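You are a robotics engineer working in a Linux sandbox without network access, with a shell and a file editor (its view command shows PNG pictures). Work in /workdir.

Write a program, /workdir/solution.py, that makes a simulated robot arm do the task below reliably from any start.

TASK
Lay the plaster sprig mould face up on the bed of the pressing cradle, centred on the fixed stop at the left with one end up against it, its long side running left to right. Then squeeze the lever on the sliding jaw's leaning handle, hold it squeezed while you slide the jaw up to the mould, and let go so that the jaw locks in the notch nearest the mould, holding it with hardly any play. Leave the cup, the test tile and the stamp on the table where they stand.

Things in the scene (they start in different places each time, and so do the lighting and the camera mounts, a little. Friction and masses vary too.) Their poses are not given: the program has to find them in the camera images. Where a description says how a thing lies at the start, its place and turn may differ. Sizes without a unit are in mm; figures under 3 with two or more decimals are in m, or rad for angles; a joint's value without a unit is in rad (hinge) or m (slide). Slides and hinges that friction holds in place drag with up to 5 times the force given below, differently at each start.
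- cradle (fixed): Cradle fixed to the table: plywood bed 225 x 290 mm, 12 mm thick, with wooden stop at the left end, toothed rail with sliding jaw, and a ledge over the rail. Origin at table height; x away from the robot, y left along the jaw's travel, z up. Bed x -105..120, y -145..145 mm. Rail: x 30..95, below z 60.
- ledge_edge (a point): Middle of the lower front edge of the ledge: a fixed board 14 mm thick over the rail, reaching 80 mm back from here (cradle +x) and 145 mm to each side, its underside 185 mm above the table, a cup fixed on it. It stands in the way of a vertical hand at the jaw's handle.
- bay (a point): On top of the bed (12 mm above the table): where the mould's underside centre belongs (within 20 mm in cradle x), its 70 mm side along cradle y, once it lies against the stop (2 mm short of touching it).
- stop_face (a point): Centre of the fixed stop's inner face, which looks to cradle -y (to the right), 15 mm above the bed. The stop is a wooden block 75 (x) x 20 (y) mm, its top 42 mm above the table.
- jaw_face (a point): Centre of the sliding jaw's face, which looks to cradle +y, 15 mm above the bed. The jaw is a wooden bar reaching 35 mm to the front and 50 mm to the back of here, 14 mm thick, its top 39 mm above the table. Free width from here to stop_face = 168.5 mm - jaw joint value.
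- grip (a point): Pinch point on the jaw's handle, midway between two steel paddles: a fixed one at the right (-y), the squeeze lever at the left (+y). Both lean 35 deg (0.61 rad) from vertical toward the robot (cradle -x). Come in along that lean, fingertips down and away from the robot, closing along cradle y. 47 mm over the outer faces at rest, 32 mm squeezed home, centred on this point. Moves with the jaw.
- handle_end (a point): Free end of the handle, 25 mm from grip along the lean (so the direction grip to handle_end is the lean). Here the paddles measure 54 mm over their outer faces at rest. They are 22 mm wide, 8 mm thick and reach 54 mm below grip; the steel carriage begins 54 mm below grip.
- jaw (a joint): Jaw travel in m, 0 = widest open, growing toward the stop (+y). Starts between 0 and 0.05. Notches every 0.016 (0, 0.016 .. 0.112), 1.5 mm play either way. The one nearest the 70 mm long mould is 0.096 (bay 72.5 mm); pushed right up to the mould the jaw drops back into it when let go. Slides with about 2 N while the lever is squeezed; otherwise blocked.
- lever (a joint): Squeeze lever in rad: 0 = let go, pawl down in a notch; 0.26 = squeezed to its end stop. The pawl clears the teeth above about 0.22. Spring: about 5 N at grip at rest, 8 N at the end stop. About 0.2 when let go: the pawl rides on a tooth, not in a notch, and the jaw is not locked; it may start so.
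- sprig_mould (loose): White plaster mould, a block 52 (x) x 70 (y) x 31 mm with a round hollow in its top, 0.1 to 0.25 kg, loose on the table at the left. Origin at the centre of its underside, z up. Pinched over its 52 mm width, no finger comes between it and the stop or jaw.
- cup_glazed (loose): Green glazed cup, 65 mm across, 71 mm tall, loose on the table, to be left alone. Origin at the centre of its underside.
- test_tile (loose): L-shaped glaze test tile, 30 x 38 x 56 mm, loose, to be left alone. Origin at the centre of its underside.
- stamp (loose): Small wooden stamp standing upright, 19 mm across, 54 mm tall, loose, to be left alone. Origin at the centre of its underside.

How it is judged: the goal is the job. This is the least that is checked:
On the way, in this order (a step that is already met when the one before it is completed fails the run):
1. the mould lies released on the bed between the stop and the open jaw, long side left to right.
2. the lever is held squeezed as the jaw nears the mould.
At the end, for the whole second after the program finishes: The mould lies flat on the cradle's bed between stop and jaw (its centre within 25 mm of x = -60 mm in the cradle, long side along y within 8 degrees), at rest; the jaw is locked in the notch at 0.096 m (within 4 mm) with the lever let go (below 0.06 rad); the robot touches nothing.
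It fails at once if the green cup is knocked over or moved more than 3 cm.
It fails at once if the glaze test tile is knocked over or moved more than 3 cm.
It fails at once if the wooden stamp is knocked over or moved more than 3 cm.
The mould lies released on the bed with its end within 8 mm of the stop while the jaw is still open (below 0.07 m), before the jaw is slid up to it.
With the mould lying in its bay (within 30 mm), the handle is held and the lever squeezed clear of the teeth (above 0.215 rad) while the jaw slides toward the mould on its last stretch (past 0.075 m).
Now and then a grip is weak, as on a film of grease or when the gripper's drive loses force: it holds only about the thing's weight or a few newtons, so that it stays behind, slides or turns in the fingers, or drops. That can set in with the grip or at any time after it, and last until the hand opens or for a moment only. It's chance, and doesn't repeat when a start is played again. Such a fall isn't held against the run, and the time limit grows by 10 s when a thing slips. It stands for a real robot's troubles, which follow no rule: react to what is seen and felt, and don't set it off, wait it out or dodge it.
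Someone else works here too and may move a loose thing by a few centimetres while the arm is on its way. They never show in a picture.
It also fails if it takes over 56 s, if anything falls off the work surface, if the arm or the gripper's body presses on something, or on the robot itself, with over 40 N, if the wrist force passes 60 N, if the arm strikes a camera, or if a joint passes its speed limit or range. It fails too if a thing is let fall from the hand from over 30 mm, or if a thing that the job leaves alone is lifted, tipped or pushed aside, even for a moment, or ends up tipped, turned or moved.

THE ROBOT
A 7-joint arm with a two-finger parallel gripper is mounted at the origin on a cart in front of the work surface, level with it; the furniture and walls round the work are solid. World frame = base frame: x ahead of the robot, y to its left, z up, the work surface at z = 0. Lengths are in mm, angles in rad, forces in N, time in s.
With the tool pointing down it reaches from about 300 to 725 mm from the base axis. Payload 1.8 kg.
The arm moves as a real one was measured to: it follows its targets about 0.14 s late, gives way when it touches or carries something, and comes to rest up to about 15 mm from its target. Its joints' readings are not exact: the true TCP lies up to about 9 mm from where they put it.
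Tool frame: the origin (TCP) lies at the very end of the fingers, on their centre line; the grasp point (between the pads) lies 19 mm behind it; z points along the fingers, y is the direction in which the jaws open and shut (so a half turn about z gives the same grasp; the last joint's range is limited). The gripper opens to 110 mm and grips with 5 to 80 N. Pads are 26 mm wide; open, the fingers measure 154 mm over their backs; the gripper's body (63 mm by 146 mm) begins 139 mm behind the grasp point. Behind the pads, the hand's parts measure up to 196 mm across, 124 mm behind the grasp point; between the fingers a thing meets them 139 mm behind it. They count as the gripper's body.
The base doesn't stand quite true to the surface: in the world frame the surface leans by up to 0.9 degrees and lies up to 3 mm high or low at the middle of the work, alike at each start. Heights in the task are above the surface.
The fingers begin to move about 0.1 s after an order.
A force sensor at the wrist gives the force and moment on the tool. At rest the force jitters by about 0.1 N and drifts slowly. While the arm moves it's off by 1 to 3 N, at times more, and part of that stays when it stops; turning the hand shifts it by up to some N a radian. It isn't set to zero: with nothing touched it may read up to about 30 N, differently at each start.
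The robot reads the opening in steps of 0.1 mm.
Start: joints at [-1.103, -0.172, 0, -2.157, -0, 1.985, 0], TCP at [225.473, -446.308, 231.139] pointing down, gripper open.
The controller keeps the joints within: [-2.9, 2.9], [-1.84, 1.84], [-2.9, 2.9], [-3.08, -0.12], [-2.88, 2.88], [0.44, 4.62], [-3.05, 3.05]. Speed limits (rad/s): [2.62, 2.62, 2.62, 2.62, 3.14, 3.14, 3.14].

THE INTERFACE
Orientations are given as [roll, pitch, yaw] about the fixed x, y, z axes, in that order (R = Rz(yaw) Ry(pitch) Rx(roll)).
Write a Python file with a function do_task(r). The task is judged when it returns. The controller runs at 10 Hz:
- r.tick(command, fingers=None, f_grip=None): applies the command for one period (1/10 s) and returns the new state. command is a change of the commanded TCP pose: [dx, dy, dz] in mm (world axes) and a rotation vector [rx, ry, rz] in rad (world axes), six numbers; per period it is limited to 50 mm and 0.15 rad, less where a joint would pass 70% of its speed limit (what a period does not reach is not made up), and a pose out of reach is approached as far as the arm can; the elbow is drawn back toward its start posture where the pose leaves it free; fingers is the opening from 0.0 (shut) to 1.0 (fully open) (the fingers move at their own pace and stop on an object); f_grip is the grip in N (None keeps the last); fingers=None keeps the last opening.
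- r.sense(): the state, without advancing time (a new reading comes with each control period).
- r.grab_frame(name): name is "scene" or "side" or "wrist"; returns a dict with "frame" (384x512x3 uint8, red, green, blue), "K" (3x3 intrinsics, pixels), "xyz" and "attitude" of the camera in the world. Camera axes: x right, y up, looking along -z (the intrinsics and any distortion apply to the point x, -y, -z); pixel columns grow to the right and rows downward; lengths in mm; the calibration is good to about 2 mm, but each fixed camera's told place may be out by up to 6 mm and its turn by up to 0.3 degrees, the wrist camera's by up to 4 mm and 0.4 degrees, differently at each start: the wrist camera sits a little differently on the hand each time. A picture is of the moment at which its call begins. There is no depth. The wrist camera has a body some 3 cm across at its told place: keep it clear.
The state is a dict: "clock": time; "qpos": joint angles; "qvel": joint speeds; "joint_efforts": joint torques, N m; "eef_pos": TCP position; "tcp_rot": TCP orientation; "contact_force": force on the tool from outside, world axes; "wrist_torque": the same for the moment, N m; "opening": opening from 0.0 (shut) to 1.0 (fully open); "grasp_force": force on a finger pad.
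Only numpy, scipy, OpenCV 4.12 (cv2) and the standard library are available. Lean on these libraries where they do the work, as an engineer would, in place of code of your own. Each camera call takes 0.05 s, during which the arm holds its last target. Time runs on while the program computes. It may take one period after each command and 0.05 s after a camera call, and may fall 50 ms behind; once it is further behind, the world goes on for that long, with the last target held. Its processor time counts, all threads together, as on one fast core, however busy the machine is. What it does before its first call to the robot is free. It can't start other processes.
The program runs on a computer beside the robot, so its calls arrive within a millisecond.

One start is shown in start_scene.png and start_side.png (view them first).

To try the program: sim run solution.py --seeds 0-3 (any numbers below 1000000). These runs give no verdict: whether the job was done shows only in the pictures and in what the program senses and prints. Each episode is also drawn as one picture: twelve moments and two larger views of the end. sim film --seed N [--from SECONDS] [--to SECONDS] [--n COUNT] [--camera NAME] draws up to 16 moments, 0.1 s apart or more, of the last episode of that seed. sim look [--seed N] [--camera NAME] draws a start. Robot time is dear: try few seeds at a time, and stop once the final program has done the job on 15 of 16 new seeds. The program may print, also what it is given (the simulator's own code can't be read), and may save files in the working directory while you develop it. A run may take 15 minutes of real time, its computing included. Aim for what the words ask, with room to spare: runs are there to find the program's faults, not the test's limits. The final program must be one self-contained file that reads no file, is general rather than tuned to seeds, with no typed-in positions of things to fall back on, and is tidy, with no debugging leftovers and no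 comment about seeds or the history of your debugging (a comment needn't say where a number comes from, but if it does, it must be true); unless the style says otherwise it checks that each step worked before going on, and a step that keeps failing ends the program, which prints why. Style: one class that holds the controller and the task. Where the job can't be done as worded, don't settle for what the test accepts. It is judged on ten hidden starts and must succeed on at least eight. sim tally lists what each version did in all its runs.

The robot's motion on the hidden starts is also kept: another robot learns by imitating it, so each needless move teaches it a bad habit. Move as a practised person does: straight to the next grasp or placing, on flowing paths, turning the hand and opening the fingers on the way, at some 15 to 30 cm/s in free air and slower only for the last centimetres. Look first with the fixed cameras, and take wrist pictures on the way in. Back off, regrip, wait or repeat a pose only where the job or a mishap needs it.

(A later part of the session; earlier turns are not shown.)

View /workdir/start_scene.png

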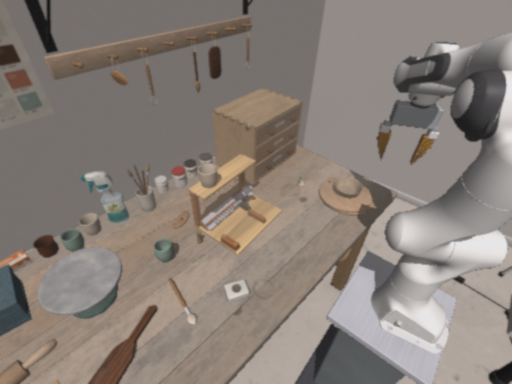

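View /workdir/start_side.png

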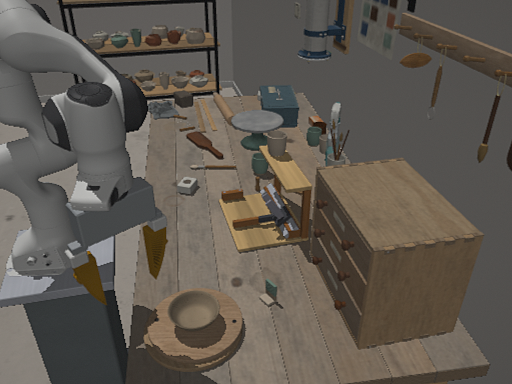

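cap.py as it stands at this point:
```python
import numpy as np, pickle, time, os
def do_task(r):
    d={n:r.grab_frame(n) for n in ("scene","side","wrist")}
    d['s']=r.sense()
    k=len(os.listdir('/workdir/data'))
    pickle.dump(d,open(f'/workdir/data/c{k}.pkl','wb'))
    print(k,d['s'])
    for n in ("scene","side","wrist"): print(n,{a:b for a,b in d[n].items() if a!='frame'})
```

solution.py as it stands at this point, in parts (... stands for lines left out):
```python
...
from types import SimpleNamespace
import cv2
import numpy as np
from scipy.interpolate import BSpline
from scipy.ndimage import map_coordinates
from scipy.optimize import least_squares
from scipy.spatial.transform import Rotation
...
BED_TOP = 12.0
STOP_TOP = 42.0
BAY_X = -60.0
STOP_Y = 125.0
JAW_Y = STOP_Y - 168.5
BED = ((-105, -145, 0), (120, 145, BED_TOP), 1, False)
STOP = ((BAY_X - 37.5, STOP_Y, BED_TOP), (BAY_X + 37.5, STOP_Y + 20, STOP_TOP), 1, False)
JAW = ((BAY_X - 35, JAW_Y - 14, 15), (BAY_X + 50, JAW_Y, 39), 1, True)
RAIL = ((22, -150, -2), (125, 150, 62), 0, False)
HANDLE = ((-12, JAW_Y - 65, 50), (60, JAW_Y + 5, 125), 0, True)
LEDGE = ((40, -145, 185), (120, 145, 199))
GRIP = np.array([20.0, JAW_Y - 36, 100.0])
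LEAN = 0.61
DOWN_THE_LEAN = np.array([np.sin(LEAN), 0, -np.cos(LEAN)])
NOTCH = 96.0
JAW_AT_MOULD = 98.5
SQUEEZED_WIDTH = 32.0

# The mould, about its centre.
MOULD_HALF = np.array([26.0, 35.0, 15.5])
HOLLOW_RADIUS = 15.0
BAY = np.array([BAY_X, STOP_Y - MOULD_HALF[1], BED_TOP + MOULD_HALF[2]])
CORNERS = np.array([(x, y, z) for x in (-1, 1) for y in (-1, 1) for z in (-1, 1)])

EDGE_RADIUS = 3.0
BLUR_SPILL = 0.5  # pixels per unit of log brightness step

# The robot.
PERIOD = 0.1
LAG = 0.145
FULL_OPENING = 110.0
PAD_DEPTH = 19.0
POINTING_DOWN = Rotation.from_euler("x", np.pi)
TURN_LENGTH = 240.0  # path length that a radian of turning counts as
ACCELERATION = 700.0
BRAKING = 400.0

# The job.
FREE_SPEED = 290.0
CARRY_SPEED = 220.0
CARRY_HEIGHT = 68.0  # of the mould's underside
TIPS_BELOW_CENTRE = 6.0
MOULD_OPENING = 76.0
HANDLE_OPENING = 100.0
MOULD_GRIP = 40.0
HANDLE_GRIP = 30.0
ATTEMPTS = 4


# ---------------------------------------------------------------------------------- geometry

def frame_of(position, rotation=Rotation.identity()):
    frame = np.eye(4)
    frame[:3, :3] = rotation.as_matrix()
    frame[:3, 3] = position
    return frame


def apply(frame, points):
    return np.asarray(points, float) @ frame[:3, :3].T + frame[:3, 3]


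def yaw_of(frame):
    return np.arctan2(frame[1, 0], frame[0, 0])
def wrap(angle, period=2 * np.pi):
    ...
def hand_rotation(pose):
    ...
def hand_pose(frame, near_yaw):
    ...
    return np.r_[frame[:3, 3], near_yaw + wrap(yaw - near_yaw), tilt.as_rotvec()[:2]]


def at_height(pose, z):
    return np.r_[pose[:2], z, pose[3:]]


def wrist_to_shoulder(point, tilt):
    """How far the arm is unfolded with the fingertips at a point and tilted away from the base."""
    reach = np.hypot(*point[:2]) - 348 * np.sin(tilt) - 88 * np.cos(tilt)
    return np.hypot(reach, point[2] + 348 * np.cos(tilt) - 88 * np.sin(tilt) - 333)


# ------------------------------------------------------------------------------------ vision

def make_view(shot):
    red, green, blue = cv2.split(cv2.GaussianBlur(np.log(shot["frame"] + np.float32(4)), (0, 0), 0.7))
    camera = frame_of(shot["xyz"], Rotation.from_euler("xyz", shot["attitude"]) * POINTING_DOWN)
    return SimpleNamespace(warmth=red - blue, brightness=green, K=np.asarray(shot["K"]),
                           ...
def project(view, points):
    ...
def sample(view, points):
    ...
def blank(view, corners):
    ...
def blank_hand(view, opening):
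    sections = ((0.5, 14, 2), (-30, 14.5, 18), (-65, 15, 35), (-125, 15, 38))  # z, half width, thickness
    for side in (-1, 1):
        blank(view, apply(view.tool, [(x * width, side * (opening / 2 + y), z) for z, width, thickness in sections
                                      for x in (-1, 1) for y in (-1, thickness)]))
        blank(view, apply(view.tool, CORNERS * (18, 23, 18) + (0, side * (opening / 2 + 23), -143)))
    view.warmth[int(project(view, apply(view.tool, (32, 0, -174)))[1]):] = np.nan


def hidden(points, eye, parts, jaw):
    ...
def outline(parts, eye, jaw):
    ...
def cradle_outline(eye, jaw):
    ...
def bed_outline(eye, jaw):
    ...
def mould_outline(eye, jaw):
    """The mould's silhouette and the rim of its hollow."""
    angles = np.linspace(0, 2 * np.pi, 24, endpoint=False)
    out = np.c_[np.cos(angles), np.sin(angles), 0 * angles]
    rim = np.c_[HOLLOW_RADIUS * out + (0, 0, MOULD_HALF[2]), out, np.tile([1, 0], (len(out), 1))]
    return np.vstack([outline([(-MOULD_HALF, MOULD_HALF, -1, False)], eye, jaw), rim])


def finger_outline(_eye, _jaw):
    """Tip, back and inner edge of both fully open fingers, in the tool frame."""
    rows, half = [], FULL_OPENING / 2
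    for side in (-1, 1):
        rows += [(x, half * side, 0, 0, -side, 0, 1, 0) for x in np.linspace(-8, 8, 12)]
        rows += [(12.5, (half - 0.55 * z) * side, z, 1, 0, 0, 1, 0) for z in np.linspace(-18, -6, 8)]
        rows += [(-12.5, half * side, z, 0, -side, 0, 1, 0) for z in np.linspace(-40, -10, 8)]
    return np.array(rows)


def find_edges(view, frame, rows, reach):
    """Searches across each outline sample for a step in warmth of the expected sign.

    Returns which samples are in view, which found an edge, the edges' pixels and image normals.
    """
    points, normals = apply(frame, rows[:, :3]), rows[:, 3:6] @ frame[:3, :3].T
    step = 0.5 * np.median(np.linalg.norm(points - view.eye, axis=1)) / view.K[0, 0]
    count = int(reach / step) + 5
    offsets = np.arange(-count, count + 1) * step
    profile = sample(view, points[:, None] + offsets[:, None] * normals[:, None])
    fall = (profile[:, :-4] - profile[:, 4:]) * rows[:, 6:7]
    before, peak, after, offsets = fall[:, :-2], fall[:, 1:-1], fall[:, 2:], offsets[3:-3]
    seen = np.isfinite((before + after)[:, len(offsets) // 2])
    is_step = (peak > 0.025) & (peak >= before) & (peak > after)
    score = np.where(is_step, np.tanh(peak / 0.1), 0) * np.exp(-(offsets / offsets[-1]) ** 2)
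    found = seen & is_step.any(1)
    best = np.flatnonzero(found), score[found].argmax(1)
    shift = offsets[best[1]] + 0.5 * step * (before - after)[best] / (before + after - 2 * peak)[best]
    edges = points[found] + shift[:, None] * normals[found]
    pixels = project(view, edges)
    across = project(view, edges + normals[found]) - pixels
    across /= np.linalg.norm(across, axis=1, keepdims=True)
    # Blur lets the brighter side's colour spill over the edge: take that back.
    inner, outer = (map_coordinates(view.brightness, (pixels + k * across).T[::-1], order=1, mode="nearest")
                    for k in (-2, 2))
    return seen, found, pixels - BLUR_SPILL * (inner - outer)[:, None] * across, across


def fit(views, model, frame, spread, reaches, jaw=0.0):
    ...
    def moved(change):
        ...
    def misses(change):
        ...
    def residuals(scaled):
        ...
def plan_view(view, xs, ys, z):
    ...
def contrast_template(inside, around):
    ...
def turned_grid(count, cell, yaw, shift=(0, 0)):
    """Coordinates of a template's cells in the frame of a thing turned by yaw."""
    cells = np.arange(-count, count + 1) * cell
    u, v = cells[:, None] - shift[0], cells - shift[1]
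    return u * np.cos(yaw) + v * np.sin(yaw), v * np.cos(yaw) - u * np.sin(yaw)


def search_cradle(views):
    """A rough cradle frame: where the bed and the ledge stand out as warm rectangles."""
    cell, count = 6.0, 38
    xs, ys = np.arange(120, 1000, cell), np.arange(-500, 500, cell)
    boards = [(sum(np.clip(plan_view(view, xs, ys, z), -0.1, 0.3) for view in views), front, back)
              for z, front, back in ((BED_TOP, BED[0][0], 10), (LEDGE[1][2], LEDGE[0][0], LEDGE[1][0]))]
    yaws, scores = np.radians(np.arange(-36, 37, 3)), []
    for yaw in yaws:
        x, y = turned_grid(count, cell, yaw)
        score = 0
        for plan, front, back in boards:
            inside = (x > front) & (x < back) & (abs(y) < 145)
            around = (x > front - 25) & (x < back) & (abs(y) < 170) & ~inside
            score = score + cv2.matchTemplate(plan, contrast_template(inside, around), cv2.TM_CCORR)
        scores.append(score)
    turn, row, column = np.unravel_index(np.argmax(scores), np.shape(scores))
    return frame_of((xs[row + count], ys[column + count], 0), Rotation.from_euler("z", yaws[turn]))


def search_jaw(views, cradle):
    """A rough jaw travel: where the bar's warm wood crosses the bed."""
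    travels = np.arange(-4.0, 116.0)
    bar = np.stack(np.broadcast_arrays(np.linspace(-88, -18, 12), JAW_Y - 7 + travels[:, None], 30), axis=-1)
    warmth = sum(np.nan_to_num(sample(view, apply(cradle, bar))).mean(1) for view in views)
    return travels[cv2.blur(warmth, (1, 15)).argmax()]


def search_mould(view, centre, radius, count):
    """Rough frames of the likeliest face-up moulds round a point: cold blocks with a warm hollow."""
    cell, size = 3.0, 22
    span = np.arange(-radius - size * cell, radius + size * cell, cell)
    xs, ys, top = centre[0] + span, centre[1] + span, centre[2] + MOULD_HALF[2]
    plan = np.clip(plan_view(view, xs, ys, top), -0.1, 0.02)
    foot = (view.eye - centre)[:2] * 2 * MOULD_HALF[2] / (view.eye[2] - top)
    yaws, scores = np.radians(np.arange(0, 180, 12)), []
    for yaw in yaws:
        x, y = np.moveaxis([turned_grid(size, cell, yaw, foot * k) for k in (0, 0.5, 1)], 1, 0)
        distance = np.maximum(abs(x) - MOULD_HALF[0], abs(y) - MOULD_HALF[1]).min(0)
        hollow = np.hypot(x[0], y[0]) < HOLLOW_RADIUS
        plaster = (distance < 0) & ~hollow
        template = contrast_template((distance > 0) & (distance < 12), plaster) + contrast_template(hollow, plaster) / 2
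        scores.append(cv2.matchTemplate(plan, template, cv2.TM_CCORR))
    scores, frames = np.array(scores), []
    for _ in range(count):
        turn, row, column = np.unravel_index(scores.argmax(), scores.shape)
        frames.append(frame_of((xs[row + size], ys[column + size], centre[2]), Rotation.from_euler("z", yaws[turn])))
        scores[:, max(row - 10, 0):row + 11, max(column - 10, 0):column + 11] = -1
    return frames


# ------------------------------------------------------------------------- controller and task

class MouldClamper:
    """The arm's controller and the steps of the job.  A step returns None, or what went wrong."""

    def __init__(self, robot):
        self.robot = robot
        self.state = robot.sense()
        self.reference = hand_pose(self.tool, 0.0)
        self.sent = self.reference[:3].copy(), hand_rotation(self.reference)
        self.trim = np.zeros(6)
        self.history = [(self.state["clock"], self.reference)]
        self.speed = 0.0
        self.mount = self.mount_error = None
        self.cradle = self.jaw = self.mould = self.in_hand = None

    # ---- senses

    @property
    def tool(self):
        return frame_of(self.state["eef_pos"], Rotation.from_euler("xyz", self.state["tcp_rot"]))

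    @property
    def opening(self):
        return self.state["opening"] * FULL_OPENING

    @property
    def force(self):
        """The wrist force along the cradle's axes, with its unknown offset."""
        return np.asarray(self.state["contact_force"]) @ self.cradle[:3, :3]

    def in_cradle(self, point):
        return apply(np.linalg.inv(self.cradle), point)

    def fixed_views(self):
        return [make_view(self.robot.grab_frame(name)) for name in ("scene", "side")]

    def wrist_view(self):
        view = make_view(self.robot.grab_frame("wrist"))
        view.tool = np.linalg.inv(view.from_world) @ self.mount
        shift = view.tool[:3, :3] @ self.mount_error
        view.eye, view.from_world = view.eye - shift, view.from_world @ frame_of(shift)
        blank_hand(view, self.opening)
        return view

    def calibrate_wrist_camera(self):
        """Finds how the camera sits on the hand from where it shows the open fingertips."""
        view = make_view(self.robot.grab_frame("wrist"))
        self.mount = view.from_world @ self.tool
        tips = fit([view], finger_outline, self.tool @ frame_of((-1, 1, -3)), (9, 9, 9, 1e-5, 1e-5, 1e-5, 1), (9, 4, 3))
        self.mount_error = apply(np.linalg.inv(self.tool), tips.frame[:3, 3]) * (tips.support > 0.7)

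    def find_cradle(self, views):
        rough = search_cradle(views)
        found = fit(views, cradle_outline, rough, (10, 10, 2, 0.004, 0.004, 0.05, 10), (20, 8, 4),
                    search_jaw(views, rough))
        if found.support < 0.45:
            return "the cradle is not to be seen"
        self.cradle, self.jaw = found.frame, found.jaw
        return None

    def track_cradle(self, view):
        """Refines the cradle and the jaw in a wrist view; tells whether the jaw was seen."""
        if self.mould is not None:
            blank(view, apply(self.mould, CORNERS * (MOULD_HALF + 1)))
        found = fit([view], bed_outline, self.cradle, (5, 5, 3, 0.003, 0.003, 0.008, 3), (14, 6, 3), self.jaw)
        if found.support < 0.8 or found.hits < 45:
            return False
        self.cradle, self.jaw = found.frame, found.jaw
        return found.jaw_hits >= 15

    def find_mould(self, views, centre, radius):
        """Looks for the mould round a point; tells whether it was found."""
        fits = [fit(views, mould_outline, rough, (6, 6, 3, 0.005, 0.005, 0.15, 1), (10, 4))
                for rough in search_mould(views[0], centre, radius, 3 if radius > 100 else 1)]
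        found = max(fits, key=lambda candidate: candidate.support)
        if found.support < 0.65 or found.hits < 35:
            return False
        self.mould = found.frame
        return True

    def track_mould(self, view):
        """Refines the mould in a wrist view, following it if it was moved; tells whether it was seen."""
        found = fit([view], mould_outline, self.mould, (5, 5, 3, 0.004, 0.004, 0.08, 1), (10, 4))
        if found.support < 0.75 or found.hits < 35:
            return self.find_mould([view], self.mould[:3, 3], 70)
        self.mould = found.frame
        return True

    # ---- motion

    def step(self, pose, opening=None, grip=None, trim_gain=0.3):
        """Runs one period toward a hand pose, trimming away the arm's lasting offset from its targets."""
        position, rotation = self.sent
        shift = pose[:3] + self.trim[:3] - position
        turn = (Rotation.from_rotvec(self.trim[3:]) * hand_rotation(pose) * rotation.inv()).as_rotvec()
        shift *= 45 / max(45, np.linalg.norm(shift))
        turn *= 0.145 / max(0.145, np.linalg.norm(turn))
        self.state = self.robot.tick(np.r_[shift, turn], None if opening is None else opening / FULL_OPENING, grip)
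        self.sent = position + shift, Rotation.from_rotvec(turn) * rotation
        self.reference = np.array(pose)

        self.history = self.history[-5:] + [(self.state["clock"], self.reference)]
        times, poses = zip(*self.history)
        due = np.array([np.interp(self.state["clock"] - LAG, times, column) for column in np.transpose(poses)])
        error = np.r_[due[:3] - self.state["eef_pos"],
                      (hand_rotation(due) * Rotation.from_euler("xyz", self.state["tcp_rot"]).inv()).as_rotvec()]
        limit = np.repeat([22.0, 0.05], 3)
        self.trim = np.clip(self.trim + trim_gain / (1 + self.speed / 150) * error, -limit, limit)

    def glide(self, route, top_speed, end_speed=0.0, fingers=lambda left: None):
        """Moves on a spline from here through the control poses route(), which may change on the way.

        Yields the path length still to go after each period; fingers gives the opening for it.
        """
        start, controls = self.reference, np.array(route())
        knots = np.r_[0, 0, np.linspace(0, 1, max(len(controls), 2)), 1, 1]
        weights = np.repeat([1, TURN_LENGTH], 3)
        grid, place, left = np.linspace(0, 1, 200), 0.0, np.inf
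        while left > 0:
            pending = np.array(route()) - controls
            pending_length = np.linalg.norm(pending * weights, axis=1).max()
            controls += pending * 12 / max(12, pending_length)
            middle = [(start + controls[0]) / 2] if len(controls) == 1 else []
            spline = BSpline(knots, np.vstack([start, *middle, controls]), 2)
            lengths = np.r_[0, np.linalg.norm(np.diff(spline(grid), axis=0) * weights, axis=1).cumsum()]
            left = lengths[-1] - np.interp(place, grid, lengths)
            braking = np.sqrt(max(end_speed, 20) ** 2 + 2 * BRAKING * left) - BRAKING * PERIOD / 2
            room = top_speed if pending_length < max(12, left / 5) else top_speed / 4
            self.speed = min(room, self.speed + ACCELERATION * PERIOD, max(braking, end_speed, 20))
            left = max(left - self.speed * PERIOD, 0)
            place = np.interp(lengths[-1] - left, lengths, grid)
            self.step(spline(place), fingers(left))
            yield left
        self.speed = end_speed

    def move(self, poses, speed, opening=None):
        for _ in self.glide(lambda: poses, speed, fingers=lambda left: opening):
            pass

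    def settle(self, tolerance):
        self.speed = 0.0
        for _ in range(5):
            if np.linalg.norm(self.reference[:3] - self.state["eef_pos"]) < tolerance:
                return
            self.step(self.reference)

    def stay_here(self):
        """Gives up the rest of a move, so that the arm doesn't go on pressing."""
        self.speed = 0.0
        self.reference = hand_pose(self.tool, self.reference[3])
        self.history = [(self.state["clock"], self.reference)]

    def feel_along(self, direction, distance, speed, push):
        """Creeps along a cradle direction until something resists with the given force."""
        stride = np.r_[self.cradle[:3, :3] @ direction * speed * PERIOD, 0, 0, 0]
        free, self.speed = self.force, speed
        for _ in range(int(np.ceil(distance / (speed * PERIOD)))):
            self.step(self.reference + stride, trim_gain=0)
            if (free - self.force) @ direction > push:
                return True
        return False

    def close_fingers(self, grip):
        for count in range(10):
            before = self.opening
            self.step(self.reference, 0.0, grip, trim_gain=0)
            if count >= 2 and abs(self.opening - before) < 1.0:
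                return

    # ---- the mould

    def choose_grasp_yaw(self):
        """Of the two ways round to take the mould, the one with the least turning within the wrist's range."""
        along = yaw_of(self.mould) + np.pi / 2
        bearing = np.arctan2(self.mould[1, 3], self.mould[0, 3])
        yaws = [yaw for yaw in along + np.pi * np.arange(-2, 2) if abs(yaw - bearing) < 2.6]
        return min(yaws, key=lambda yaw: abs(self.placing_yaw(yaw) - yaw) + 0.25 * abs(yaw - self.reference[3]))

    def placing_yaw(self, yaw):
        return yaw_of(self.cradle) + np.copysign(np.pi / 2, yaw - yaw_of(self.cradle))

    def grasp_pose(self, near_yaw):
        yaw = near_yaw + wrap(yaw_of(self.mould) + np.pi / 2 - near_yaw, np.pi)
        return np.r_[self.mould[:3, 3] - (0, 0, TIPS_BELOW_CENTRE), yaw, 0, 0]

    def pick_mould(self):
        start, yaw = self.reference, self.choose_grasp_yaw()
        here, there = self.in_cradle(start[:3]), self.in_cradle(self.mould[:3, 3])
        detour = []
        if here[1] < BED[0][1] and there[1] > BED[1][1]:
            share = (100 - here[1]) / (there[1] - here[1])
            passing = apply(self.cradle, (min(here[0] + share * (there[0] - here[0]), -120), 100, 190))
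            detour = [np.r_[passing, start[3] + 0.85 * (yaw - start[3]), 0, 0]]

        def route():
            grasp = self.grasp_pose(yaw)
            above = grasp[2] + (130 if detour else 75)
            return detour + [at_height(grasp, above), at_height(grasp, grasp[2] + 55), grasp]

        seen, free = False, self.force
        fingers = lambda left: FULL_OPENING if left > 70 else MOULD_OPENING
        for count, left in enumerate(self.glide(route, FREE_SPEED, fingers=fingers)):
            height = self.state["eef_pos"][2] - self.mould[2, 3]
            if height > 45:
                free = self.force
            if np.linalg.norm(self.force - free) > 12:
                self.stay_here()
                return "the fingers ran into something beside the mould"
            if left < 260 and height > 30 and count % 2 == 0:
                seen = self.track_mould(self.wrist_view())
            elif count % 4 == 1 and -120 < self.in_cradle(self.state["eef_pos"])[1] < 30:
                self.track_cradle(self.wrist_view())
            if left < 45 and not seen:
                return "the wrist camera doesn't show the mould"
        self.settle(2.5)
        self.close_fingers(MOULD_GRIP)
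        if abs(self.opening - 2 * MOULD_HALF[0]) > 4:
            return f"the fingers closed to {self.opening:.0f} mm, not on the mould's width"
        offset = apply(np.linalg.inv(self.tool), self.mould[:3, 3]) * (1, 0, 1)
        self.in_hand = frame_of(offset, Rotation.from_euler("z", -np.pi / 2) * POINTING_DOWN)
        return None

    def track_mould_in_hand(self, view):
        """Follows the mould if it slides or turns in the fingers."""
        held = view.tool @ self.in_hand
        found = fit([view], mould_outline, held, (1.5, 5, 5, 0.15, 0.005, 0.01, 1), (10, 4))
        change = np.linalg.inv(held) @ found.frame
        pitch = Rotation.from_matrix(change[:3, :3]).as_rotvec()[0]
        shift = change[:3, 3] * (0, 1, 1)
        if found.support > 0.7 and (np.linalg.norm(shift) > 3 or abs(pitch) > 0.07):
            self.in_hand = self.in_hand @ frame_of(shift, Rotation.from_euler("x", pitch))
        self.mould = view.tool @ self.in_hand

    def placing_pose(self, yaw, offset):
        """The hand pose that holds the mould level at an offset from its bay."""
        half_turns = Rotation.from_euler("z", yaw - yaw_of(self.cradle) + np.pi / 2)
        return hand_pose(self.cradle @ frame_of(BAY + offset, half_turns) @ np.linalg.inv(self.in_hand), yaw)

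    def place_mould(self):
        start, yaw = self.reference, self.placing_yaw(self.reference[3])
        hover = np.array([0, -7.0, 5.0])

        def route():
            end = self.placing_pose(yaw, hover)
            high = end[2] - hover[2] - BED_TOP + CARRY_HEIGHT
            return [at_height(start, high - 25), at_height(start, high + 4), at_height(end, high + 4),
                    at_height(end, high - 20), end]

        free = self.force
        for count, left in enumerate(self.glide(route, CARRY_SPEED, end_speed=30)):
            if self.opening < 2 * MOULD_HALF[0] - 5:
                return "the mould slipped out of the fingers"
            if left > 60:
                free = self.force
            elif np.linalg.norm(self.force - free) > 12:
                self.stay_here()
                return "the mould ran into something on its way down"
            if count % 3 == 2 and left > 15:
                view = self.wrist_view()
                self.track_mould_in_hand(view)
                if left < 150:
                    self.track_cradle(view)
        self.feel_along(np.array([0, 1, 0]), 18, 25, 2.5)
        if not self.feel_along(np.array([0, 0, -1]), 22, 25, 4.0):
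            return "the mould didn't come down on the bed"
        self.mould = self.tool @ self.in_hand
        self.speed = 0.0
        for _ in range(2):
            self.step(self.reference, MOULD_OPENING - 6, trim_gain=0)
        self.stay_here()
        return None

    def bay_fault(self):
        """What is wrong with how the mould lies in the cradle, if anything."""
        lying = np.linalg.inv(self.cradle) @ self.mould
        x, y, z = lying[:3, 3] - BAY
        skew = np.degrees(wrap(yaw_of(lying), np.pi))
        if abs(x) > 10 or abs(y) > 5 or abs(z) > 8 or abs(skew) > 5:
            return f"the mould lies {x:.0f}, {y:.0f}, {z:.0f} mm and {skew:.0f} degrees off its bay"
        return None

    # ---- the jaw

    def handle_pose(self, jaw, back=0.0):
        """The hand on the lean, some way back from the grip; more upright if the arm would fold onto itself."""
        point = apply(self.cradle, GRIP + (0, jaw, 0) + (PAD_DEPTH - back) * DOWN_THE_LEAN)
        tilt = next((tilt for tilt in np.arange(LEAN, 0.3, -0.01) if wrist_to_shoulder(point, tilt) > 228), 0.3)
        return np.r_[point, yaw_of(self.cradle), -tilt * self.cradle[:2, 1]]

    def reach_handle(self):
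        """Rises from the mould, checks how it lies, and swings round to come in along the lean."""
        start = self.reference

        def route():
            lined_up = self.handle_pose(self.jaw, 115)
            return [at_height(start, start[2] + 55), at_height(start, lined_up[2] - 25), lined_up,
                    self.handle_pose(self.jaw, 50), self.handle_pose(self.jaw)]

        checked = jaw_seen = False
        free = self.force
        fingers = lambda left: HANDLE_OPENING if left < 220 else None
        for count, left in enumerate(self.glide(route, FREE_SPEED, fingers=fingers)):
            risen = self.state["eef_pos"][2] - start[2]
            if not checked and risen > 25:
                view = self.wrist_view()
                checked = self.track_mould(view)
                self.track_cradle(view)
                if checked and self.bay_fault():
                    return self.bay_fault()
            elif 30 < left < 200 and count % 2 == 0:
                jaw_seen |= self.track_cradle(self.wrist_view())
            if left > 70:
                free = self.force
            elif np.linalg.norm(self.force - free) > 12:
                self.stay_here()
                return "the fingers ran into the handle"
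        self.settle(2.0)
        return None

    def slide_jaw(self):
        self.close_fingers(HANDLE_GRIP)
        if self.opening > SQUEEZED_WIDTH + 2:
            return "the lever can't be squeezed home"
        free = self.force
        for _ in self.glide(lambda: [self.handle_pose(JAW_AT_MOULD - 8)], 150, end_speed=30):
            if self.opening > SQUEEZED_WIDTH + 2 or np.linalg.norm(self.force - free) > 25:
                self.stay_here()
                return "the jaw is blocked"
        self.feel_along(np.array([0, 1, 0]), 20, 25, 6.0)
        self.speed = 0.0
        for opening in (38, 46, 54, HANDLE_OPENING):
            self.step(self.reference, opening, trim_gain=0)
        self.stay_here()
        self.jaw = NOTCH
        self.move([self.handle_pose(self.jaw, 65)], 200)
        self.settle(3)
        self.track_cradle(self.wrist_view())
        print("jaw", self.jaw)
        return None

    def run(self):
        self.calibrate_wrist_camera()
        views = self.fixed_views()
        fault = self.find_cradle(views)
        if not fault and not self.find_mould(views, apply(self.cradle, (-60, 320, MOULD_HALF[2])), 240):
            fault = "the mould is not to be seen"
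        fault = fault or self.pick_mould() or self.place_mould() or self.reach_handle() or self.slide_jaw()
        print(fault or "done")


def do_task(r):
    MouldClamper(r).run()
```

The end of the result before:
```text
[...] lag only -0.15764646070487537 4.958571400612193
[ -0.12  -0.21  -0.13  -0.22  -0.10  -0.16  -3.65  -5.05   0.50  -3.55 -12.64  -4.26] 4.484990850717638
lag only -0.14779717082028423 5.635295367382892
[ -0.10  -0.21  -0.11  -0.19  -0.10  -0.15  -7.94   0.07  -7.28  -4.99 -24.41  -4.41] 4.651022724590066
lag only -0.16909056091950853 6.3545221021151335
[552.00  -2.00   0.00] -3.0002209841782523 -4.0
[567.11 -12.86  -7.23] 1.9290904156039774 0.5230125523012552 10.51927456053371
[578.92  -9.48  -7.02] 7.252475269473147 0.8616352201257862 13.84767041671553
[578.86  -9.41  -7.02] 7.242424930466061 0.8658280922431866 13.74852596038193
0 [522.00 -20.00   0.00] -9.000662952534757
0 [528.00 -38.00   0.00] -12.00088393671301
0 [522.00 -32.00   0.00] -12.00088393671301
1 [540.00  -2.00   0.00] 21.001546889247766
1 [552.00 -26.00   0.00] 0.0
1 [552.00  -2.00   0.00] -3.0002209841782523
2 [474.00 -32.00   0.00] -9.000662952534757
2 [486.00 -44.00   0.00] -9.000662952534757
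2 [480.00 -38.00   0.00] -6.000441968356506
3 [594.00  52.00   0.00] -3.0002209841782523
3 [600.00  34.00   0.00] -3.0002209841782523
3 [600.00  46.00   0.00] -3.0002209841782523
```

```bash
cd /workdir; python3 - <<'E'
s=open('solution.py').read()
def rep(a,b,c=1):
    global s
    assert s.count(a)>=1,a
    s=s.replace(a,b)
def between(a,b,new):
    global s
    i=s.index(a);j=s.index(b,i) if b else len(s);s=s[:i]+new+s[j:]
between("def wrist_to_shoulder","# -------------------------------------------------------------------------------",'')
between("def finger_outline","def find_edges",'''def finger_outline(_eye, _jaw):
    """Tip, back and inner edge of both fully open fingers, in the tool frame."""
    rows, half = [], FULL_OPENING / 2
    for side in (-1, 1):
        rows += [(x, half * side, VISIBLE_TIP, 0, -side, 0, 1, 0) for x in np.linspace(-8, 8, 12)]
        rows += [(12.5, (half + 0.55 * up) * side, VISIBLE_TIP - up, 1, 0, 0, 1, 0) for up in np.linspace(6, 18, 8)]
        rows += [(-12.5, half * side, VISIBLE_TIP - up, 0, -side, 0, 1, 0) for up in np.linspace(10, 40, 8)]
    return np.array(rows)


''')
rep("((0.5, 14, 2), (-30, 14.5, 18), (-65, 15, 35), (-125, 15, 38))","((-3, 14, 2), (-34, 14.5, 18), (-69, 15, 35), (-129, 15, 38))")
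rep("23), -143)","23), -147)");rep("(32, 0, -174)","(32, 0, -178)")
rep("PAD_DEPTH = 19.0\n","PAD_DEPTH = 19.0\nVISIBLE_TIP = -4.0  # the fingers look this much shorter than they feel\n")
rep("LAG = 0.145","LAG = 0.17")
rep("BRAKING = 400.0","BRAKING = 320.0")
rep("CARRY_HEIGHT = 68.0","CARRY_HEIGHT = 66.0")
rep("TIPS_BELOW_CENTRE = 6.0","TIPS_BELOW_CENTRE = 6.5")
rep("LEAN = 0.61\nDOWN_THE_LEAN = np.array([np.sin(LEAN), 0, -np.cos(LEAN)])","DOWN_THE_LEAN = np.array([np.sin(0.61), 0, -np.cos(0.61)])")
rep("SQUEEZED_WIDTH = 32.0\n","")
rep("HANDLE_GRIP = 30.0\n","""HANDLE_GRIP = 30.0
HANDLE_TILT = 0.42  # clears the ledge; the handle's full lean would put the wrist on its singularity
SQUEEZED_OPENING = 33.0  # wider than this, the pawl may touch the teeth
""")
between("def search_cradle","def search_jaw",'''def search_cradle(views, count):
    """Rough cradle frames, likeliest first: where the bed and the ledge stand out as warm rectangles."""
    cell, size = 5.0, 44
    xs, ys = np.arange(120, 1000, cell), np.arange(-500, 500, cell)
    boards = [(sum(np.clip(plan_view(view, xs, ys, z), 0, 0.15) for view in views), front, back)
              for z, front, back in ((BED_TOP, BED[0][0], RAIL[0][0]), (LEDGE[1][2], LEDGE[0][0], LEDGE[1][0]))]
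    yaws, scores = np.radians(np.arange(-33, 34, 3)), []
    for yaw in yaws:
        x, y = turned_grid(size, cell, yaw)
        score = 0
        for plan, front, back in boards:
            distance = np.maximum(front - x, abs(y) - BED[1][1])
            border = (abs(distance) < 18) & (x < back)
            template = contrast_template(border & (distance < 0), border & (distance > 0))
            score = score + cv2.matchTemplate(plan, template, cv2.TM_CCORR)
        scores.append(score)
    return best_frames(scores, xs[size:], ys[size:], 0, yaws, count, 4)


''')
rep('''def search_cradle(''','''def best_frames(scores, xs, ys, z, yaws, count, spacing):
    """Frames at the highest peaks of scores[yaw, x, y], more than spacing cells apart."""
    scores, frames = np.array(scores), []
    for _ in range(count):
        turn, row, column = np.unravel_index(scores.argmax(), scores.shape)
        frames.append(frame_of((xs[row], ys[column], z), Rotation.from_euler("z", yaws[turn])))
        scores[:, max(row - spacing, 0):row + spacing + 1, max(column - spacing, 0):column + spacing + 1] = -1
    return frames


def search_cradle(''')
between("    scores, frames = np.array(scores), []\n    for _ in range(count):\n        turn, row, column = np.unravel_index(scores.argmax(), scores.shape)\n        frames.append(frame_of((xs[row + size]","# ------------------------------------------------------------------------- controller","    return best_frames(scores, xs[size:], ys[size:], centre[2], yaws, count, 10)\n\n\n")
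between("class MouldClamper",None,'''class MouldClamper:
    """The arm's controller and the steps of the job.  A step returns None, or what went wrong."""

    def __init__(self, robot):
        self.robot = robot
        self.state = robot.sense()
        self.reference = hand_pose(self.tool, 0.0)
        self.sent = self.reference[:3].copy(), hand_rotation(self.reference)
        self.trim = np.zeros(6)
        self.history = [(self.state["clock"], self.reference)]
        self.speed = 0.0
        self.mount = self.mount_error = None  # the wrist camera on the hand
        self.cradle = self.mould = None  # frames in the world
        self.in_hand = None  # the mould's frame in the tool's, while it is held
        self.jaw = None

    # ---- senses

    @property
    def tool(self):
        return frame_of(self.state["eef_pos"], Rotation.from_euler("xyz", self.state["tcp_rot"]))

    @property
    def tips(self):
        """The fingertips' centre in the cradle's frame."""
        return self.in_cradle(self.state["eef_pos"])

    @property
    def opening(self):
        return self.state["opening"] * FULL_OPENING

    @property
    def force(self):
        """The wrist force along the cradle's axes, with its unknown offset."""
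        return np.asarray(self.state["contact_force"]) @ self.cradle[:3, :3]

    def in_cradle(self, point):
        return apply(np.linalg.inv(self.cradle), point)

    def fixed_views(self):
        return [make_view(self.robot.grab_frame(name)) for name in ("scene", "side")]

    def wrist_view(self):
        view = make_view(self.robot.grab_frame("wrist"))
        view.tool = np.linalg.inv(view.from_world) @ self.mount
        shift = view.tool[:3, :3] @ self.mount_error
        view.eye, view.from_world = view.eye - shift, view.from_world @ frame_of(shift)
        blank_hand(view, self.opening)
        return view

    def calibrate_wrist_camera(self):
        """Finds how the camera sits on the hand from where it shows the open fingertips."""
        view = make_view(self.robot.grab_frame("wrist"))
        self.mount = view.from_world @ self.tool
        tips = fit([view], finger_outline, self.tool, (9, 9, 9, 1e-5, 1e-5, 1e-5, 1), (10, 5, 3))
        self.mount_error = apply(np.linalg.inv(self.tool), tips.frame[:3, 3]) * (tips.support > 0.7)

    def find_cradle(self, views):
        """Looks for the cradle and its jaw in the fixed views; tells whether they were found."""
        for rough in search_cradle(views, 4):
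            found = fit(views, cradle_outline, rough, (10, 10, 2, 0.004, 0.004, 0.05, 10), (28, 18, 9, 5),
                        search_jaw(views, rough))
            if found.support > 0.65:
                self.cradle, self.jaw = found.frame, found.jaw
                return True
        return False

    def track_cradle(self, view):
        """Refines the cradle and the jaw in a wrist view; tells whether the jaw was seen."""
        blank(view, apply(self.mould, CORNERS * (MOULD_HALF + 1)))
        found = fit([view], bed_outline, self.cradle, (5, 5, 3, 0.003, 0.003, 0.008, 3), (14, 6, 3), self.jaw)
        if found.support < 0.75 or found.hits < 40:
            return False
        self.cradle, self.jaw = found.frame, found.jaw
        return found.jaw_hits >= 15

    def accept_mould(self, fits, support):
        found = max(fits, key=lambda candidate: candidate.support * (candidate.hits >= 35))
        if found.support < support or found.hits < 35:
            return False
        self.mould = found.frame
        return True

    def find_mould(self, views, centre, radius, count=1):
        """Looks for the mould lying flat round a point; tells whether it was found."""
        return self.accept_mould([fit(views, mould_outline, rough, (6, 6, 6, 0.005, 0.005, 0.15, 1), (12, 7, 4))
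                                  for rough in search_mould(views[0], centre, radius, count)], 0.75)

    def find_leaning_mould(self, view, centre, radius):
        """Looks for the mould propped up on something round a point; tells whether it was found."""
        leans = [frame_of((0, 0, 0), Rotation.from_rotvec(turn))
                 for turn in ((0, 0, 0), (0.5, 0, 0), (-0.5, 0, 0), (0, 0.4, 0), (0, -0.4, 0))]
        return self.accept_mould([fit([view], mould_outline, rough @ lean, (8, 8, 12, 0.3, 0.3, 0.2, 1), (16, 10, 6, 4))
                                  for rough in search_mould(view, centre, radius, 2) for lean in leans], 0.75)

    def track_mould(self, view):
        """Refines the mould in a wrist view, following it if it was moved; tells whether it was seen."""
        found = fit([view], mould_outline, self.mould, (5, 5, 3, 0.004, 0.004, 0.08, 1), (12, 4))
        return self.accept_mould([found], 0.8) or self.find_mould([view], self.mould[:3, 3], 70)

    def track_mould_in_hand(self, view):
        """Follows the mould if it slides or turns in the fingers."""
        held = view.tool @ self.in_hand
        found = fit([view], mould_outline, held, (1.5, 6, 6, 0.2, 0.005, 0.01, 1), (14, 8, 4))
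        change = np.linalg.inv(held) @ found.frame
        pitch = Rotation.from_matrix(change[:3, :3]).as_rotvec()[0]
        shift = change[:3, 3] * (0, 1, 1)
        if found.support > 0.75 and (np.linalg.norm(shift) > 3 or abs(pitch) > 0.07):
            self.in_hand = self.in_hand @ frame_of(shift, Rotation.from_euler("x", pitch * (abs(pitch) > 0.04)))
        self.mould = view.tool @ self.in_hand

    # ---- motion

    def step(self, pose, opening=None, grip=None, trimming=True):
        """Runs one period toward a hand pose.

        In free air the trim learns the arm's lasting offset from its targets, best at low speed.
        """
        position, rotation = self.sent
        shift = pose[:3] + self.trim[:3] - position
        turn = (Rotation.from_rotvec(self.trim[3:]) * hand_rotation(pose) * rotation.inv()).as_rotvec()
        shift *= 45 / max(45, np.linalg.norm(shift))
        turn *= 0.145 / max(0.145, np.linalg.norm(turn))
        self.state = self.robot.tick(np.r_[shift, turn], None if opening is None else opening / FULL_OPENING, grip)
        self.sent = position + shift, Rotation.from_rotvec(turn) * rotation
        self.reference = np.array(pose)
        self.history = self.history[-5:] + [(self.state["clock"], self.reference)]
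        if trimming:
            times, poses = zip(*self.history)
            due = np.array([np.interp(self.state["clock"] - LAG, times, column) for column in np.transpose(poses)])
            error = np.r_[due[:3] - self.state["eef_pos"],
                          (hand_rotation(due) * Rotation.from_matrix(self.tool[:3, :3]).inv()).as_rotvec()]
            limit = np.repeat([25.0, 0.06], 3)
            self.trim = np.clip(self.trim + 0.35 / (1 + (self.speed / 150) ** 4) * error, -limit, limit)

    def glide(self, route, top_speed, fingers=lambda left: None):
        """Moves on a spline from here through the control poses route(), which may change on the way.

        Yields the path length still to go after each period; fingers gives the opening for that length.
        """
        start, controls = self.reference, np.array(route())
        knots = np.r_[0, 0, np.linspace(0, 1, max(len(controls), 2)), 1, 1]
        weights = np.repeat([1, TURN_LENGTH], 3)
        grid, place, left = np.linspace(0, 1, 300), 0.0, np.inf
        while left > 0:
            pending = np.array(route()) - controls
            pending_length = np.linalg.norm(pending * weights, axis=1).max()
            controls += pending * 12 / max(12, pending_length)
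            middle = [(start + controls[0]) / 2] if len(controls) == 1 else []
            spline = BSpline(knots, np.vstack([start, *middle, controls]), 2)
            lengths = np.r_[0, np.linalg.norm(np.diff(spline(grid), axis=0) * weights, axis=1).cumsum()]
            left = lengths[-1] - np.interp(place, grid, lengths)
            allowed = top_speed if pending_length < max(12, left / 6) else top_speed / 3
            self.speed = min(allowed, self.speed + ACCELERATION * PERIOD, np.sqrt(900 + 2 * BRAKING * left), 30 + 3 * left)
            left = max(left - self.speed * PERIOD, 0)
            place = np.interp(lengths[-1] - left, lengths, grid)
            self.step(spline(place), fingers(left))
            yield left
        self.speed = 0.0

    def move(self, poses, speed, opening=None):
        for _ in self.glide(lambda: poses, speed, lambda left: opening):
            pass

    def settle(self, tolerance):
        for _ in range(5):
            if np.linalg.norm(self.reference[:3] - self.state["eef_pos"]) < tolerance:
                return
            self.step(self.reference)

    def nudge(self, shift, opening=None):
        """One period of a contact move: shifts the target along the cradle's axes."""
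        self.step(self.reference + np.r_[self.cradle[:3, :3] @ shift, 0, 0, 0], opening, trimming=False)

    def ease_off(self):
        """Makes the place where the hand is its target, so that the arm stops pressing."""
        self.speed = 0.0
        self.reference = np.r_[self.state["eef_pos"], self.reference[3:]]
        self.history = [(self.state["clock"], self.reference)]

    def close_fingers(self, grip):
        for count in range(10):
            before = self.opening
            self.step(self.reference, 0.0, grip, trimming=False)
            if count >= 2 and abs(self.opening - before) < 1.0:
                return

    # ---- the mould

    def placing_yaw(self, yaw):
        return yaw_of(self.cradle) + np.copysign(np.pi / 2, yaw - yaw_of(self.cradle))

    def choose_grasp_yaw(self):
        """Of the two ways round to take the mould, the one with less turning within the wrist's range."""
        along = yaw_of(self.mould) + np.pi / 2
        bearing = np.arctan2(self.mould[1, 3], self.mould[0, 3])
        yaws = [yaw for yaw in along + np.pi * np.arange(-2, 2) if abs(yaw - bearing) < 2.6]
        return min(yaws, key=lambda yaw: abs(self.placing_yaw(yaw) - yaw) + 0.25 * abs(yaw - self.reference[3]))

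    def grasp_pose(self, near_yaw, back=0.0):
        """The hand astride the mould's width, or some way back from there; tilted if the mould leans."""
        pose = hand_pose(self.mould @ np.linalg.inv(SQUARE_GRASP), near_yaw)
        pose[3] = near_yaw + wrap(pose[3] - near_yaw, np.pi)
        lean = np.linalg.norm(pose[4:])
        pose[4:] *= min(1, 0.4 / lean) if lean > 0.1 else 0
        pose[:3] += hand_rotation(pose).apply([0, 0, TIPS_BELOW_CENTRE - back])
        return pose

    def pick_mould(self):
        start, yaw = self.reference, self.choose_grasp_yaw()
        here, there = self.tips, self.in_cradle(self.mould[:3, 3])
        detour, above = [], max(here[2] - there[2], 75)
        if here[1] < BED[0][1] and there[1] > BED[1][1]:
            share = (100 - here[1]) / (there[1] - here[1])
            past_ledge = apply(self.cradle, (min(here[0] + share * (there[0] - here[0]), -120), 100, 195))
            detour, above = [np.r_[past_ledge, start[3] + 0.85 * (yaw - start[3]), 0, 0]], 160

        def route():
            return detour + [self.grasp_pose(yaw, back) for back in (above, 50, 0)]

        seen, free = False, self.force
        moves = self.glide(route, FREE_SPEED, lambda left: FULL_OPENING if left > 70 else MOULD_OPENING)
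        for count, left in enumerate(moves):
            if left > 35:
                free = self.force
            elif np.linalg.norm(self.force - free) > 10:
                return "the fingers ran into something at the mould"
            if 25 < left < 220 and count % 2 == 0:
                seen = self.track_mould(self.wrist_view())
            elif detour and count % 3 == 0 and -90 < self.tips[1] < 0:
                self.track_cradle(self.wrist_view())
            if left < 35 and not seen:
                return "the wrist camera doesn't show the mould"
        self.settle(4)
        self.close_fingers(MOULD_GRIP)
        if abs(self.opening - 2 * MOULD_HALF[0]) > 5:
            return f"the fingers closed to {self.opening:.0f} mm, not on the mould's width"
        taken = np.linalg.inv(self.tool) @ self.mould
        pitch = np.arcsin(taken[0, 2]) if np.any(self.reference[4:]) else 0.0
        self.in_hand = frame_of(taken[:3, 3] * (1, 0, 1), Rotation.from_euler("y", -pitch)) @ SQUARE_GRASP
        return None

    def placing_pose(self, yaw, offset):
        """The hand pose that holds the mould level at an offset from its bay."""
        way_round = Rotation.from_euler("z", np.pi * (yaw > yaw_of(self.cradle)))
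        return hand_pose(self.cradle @ frame_of(BAY + offset, way_round) @ np.linalg.inv(self.in_hand), yaw)

    def mould_is_lost(self):
        if self.opening < 2 * MOULD_HALF[0] - 6:
            self.mould, self.in_hand = self.tool @ self.in_hand, None
        return self.in_hand is None

    def carry_mould(self):
        """Lifts the mould over the stop and lowers it to just short of the stop and the bed."""
        start, yaw = self.reference, self.placing_yaw(self.reference[3])
        short = np.array([0, -6.0, 6.0])

        def route():
            end = self.placing_pose(yaw, short)
            high = end[2] - short[2] - BED_TOP + CARRY_HEIGHT
            return [at_height(start, max(high - 25, start[2])), at_height(start, high + 4),
                    at_height(end, high + 4), at_height(end, high - 22), end]

        free = self.force
        for count, left in enumerate(self.glide(route, CARRY_SPEED)):
            if self.mould_is_lost():
                return "the mould slipped out of the fingers"
            if left > 45:
                free = self.force
            elif np.linalg.norm(self.force - free) > 10 and self.tips[2] > self.in_cradle(route()[-1][:3])[2] + 6:
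                return "the mould ran into something on its way down"
            if count % 3 == 2 and left > 15:
                view = self.wrist_view()
                self.track_mould_in_hand(view)
                if left < 170:
                    self.track_cradle(view)
        return self.seat_mould(free)

    def seat_mould(self, free):
        """Slips the mould into the corner of stop and bed by feel, and lets go of it there."""
        at_stop = on_bed = False
        for _ in range(14):
            if self.mould_is_lost():
                return "the mould slipped out of the fingers"
            _, backward, upward = (self.force - free) * (1, -1, 1)
            at_stop |= backward > 2.5 + 0.7 * max(upward, 0)
            on_bed |= upward > 3.0 + 0.5 * max(backward, 0)
            gap = BAY[1] - self.in_cradle(apply(self.tool, self.in_hand[:3, 3]))[1]
            at_stop |= gap < -4
            if at_stop and on_bed:
                break
            self.nudge([0, 3.0 * (not at_stop), -2.5 * (not on_bed)])
        if not on_bed:
            return "the mould didn't come down on the bed"
        self.mould, self.in_hand = self.tool @ self.in_hand, None
        self.ease_off()
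        for _ in range(2):
            self.nudge([0, 0, 0], MOULD_OPENING - 6)
        return None

    def bay_fault(self, slack):
        """What is wrong with how the mould lies in the cradle, if anything."""
        lying = np.linalg.inv(self.cradle) @ self.mould
        offset, skew = lying[:3, 3] - BAY, np.degrees(wrap(yaw_of(lying), np.pi))
        if np.any(np.abs(offset) > np.array([12, 5, 8]) + slack) or abs(skew) > 5 + slack / 2:
            return "the mould lies {:.0f}, {:.0f}, {:.0f} mm and {:.0f} degrees off its bay".format(*offset, skew)
        return None

    def regain_mould(self):
        """After a mishap: gets the hand clear and finds the mould again."""
        if self.in_hand is not None:
            self.ease_off()
            return None
        if self.speed < 120:
            self.ease_off()
        self.speed = 0.0
        last = self.in_cradle(self.mould[:3, 3])
        centre = apply(self.cradle, (last[0], last[1], MOULD_HALF[2] + BED_TOP / 2))
        for height in (90, 170):
            self.move([at_height(self.reference, max(self.reference[2], height))], FREE_SPEED, FULL_OPENING)
            while self.opening < FULL_OPENING - 10 and self.state["grasp_force"] < 1:
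                self.step(self.reference, FULL_OPENING)
            view = self.wrist_view()
            if self.find_mould([view], centre, 130, 2) or self.find_leaning_mould(view, centre, 130):
                return None
            if any(self.find_mould([view], centre, 240, 3) for view in self.fixed_views()):
                return None
        return "the mould is not to be seen lying face up"

    # ---- the jaw

    def handle_pose(self, back=0.0):
        """The hand on the handle's lean, some way back from the grip."""
        point = apply(self.cradle, GRIP + (0, self.jaw, 0) + (PAD_DEPTH - back) * DOWN_THE_LEAN)
        return np.r_[point, yaw_of(self.cradle), -HANDLE_TILT * self.cradle[:2, 1]]

    def line_up_with_handle(self):
        """Rises from the mould, checking how it lies, and swings round to come in along the lean."""
        start = self.reference

        def route():
            lined_up = self.handle_pose(100)
            return [at_height(start, start[2] + 55), at_height(start, lined_up[2] - 20), lined_up,
                    self.handle_pose(45), self.handle_pose()]

        checked, free = False, self.force
        for count, left in enumerate(self.glide(route, FREE_SPEED, lambda left: HANDLE_OPENING if left < 170 else None)):
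            risen = self.state["eef_pos"][2] - start[2]
            if (not checked and risen > 20) or (30 < left < 230 and count % 3 == 0):
                view = self.wrist_view()
                seen = left > 100 and self.track_mould(view)
                self.track_cradle(view)
                fault = seen and self.bay_fault(6 * checked)
                if fault:
                    return fault
                checked |= seen
            if not checked and left < 200:
                return "the mould is not to be seen in its bay"
            if left > 55:
                free = self.force
            elif np.linalg.norm(self.force - free) > 12:
                self.ease_off()
                self.move([self.handle_pose(70)], CARRY_SPEED)
                break
        return None

    def take_handle(self):
        """Closes the fingers on the handle, first coming in along the lean if they aren't there yet."""
        if np.linalg.norm(self.handle_pose()[:3] - self.reference[:3]) > 4:
            self.track_cradle(self.wrist_view())
            free = self.force
            for _ in self.glide(lambda: [self.handle_pose()], CARRY_SPEED, lambda left: HANDLE_OPENING):
                if np.linalg.norm(self.force - free) > 12:
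                    self.ease_off()
                    self.move([self.handle_pose(70)], CARRY_SPEED)
                    return "the fingers ran into the handle"
        self.settle(4)
        self.close_fingers(HANDLE_GRIP)
        if abs(self.opening - 30) > SQUEEZED_OPENING - 30:
            self.let_go_of_handle()
            return "the lever wasn't squeezed home"
        return None

    def slide_jaw(self):
        """Slides the jaw, ever slower, until it comes to a stand against the mould."""
        free, travels, stride = self.force, [], 0.0
        for _ in range(40):
            self.jaw = self.tips[1] - GRIP[1]
            travels.append(self.jaw)
            if self.opening > SQUEEZED_OPENING:
                return "the lever slipped"
            if self.jaw > NOTCH - 3 and len(travels) > 3 and self.jaw - travels[-3] < 0.5:
                return None
            if np.linalg.norm(self.force - free) > 30 or self.jaw > JAW_AT_MOULD + 7:
                break
            stride = min(stride + 6, np.clip(0.22 * (JAW_AT_MOULD - self.jaw), 2.5, 16))
            self.nudge([0, stride, 0])
        return f"the jaw stopped at {self.jaw:.0f} mm, not at the mould"

    def let_go_of_handle(self):
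        """Opens the fingers gradually; tells whether the lever followed them, its pawl down in a notch."""
        self.ease_off()
        followed = False
        for opening in (38, 44, 50, HANDLE_OPENING, HANDLE_OPENING):
            self.nudge([0, 0, 0], opening)
            followed |= self.opening > 40 and self.state["grasp_force"] > 1.5
        return followed

    def lock_jaw(self):
        fault = self.take_handle()
        if fault:
            return fault
        fault = self.slide_jaw()
        in_notch = self.let_go_of_handle()
        if fault or not in_notch:
            return fault or "the pawl didn't drop into a notch"
        self.jaw = NOTCH
        self.move([self.handle_pose(65)], CARRY_SPEED)
        if self.track_cradle(self.wrist_view()) and abs(self.jaw - NOTCH) > 6:
            return f"the jaw is locked at {self.jaw:.0f} mm"
        return None

    # ---- the job

    def look(self):
        self.calibrate_wrist_camera()
        views = self.fixed_views()
        if not self.find_cradle(views):
            return "the cradle is not to be seen"
        left_of_cradle = apply(self.cradle, (BAY_X, 320, MOULD_HALF[2]))
        if not (self.find_mould(views, left_of_cradle, 240, 3)
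                or any(self.find_mould([view], left_of_cradle, 240, 5) for view in views)):
            return "the mould is not to be seen"
        return None

    def lay_mould(self):
        return (self.in_hand is None and self.pick_mould()) or self.carry_mould() or self.line_up_with_handle()

    def persist(self, step, recover=lambda: None):
        """Tries a step until it works, can't be recovered from, or has failed too often."""
        for attempt in range(1, ATTEMPTS + 1):
            fault = step()
            if not fault or attempt == ATTEMPTS:
                return fault
            print(f"Trying again: {fault}.")
            fault = recover()
            if fault:
                return fault

    def run(self):
        fault = self.persist(self.look) or self.persist(self.lay_mould, self.regain_mould) or self.persist(self.lock_jaw)
        print(f"Giving up: {fault}." if fault else "The mould is clamped.")


def do_task(r):
    MouldClamper(r).run()
''')
rep('''def apply(frame''','''SQUARE_GRASP = frame_of((0, 0, 0), Rotation.from_euler("z", -np.pi / 2) * POINTING_DOWN)  # mould in tool frame


def apply(frame''')
open('solution.py','w').write(s)
E
cat > off.py <<'E'
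from solution import *
import pickle,time,rd,os,sys
np.set_printoptions(precision=2,suppress=True,linewidth=150)
D=[pickle.load(open(f'data/c{k}.pkl','rb')) for k in range(4)]
for k in range(len(os.listdir('runs'))):
    L=rd.load(k);D.append({**{f['name']:f for f in L['frames'][:3]},'s':D[0]['s']})
for d in D:
    class R:
        def sense(s): return d['s']
        def grab_frame(s,n): return d[n]
    m=MouldClamper(R());t=time.time();print(m.look(),'%.2f'%(time.time()-t),m.mount_error,m.cradle[:3,3],'%.1f jaw %.1f'%(yaw_of(m.cradle)*57.3,m.jaw),m.mould[:3,3],'%.0f'%(yaw_of(m.mould)*57.3),end=' | ')
    r=search_cradle(m.fixed_views(),1)[0];print(r[:2,3]-m.cradle[:2,3],'%.1f'%((yaw_of(r)-yaw_of(m.cradle))*57.3))
# leaning grasp consistency
m.mould=m.mould@frame_of((0,0,0),Rotation.from_euler('x',.6))
for y in (m.choose_grasp_yaw(),m.choose_grasp_yaw()+np.pi):
    g=m.grasp_pose(y);T=frame_of(g[:3],hand_rotation(g));taken=np.linalg.inv(T)@m.mould;p=np.arcsin(taken[0,2])
    m.in_hand=frame_of(taken[:3,3]*(1,0,1),Rotation.from_euler('y',-p))@SQUARE_GRASP;print(g,taken[:3,2:].T,m.in_hand[:3,2:].T,m.placing_yaw(y),m.placing_pose(m.placing_yaw(y),0))
E
OMP_NUM_THREADS=1 python3 off.py
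```

```text
None 0.34 [-2.68  2.12  0.79] [537.68 -27.47  -2.20] -8.9 jaw 35.2 [400.41 373.27  12.47] 41 | [-2.68  2.47] -0.1
None 0.25 [-2.08 -1.51  1.28] [578.93  -9.44  -7.01] 7.3 jaw 13.9 [522.12 245.75   6.45] 132 | [-8.93  9.44] -1.3
None 0.29 [-3.53  2.86  2.39] [488.56 -35.01   0.13] -8.2 jaw 5.7 [386.74 351.98  15.75] 32 | [-3.56  0.01] -0.8
None 0.28 [-0.16  3.73 -0.23] [608.43  46.03   0.16] -4.7 jaw -0.1 [423.59 283.22  13.31] 46 | [-8.43 -1.03] 4.7
None 0.26 [-2.68  2.12  0.74] [537.71 -27.45  -2.17] -8.8 jaw 35.1 [400.42 373.19  12.53] 40 | [-2.71  2.45] -0.2
[398.78 375.12   6.54  -0.87   0.30   0.26] [[ 0.20  0.00 -0.98]
 [ 0.00  0.00 -6.50]] [[ 0.20 -0.00 -0.98]
 [ 0.00  0.00 -6.50]] -1.725226188777325 [492.05  69.45  18.81  -1.73  -0.20   0.03]
[398.78 375.12   6.54   2.28   0.30   0.26] [[-0.20 -0.00 -0.98]
 [ 0.00 -0.00 -6.50]] [[-0.20 -0.00 -0.98]
 [ 0.00  0.00 -6.50]] 1.416366464812468 [492.05  69.45  18.81   1.42  -0.20   0.03]
```

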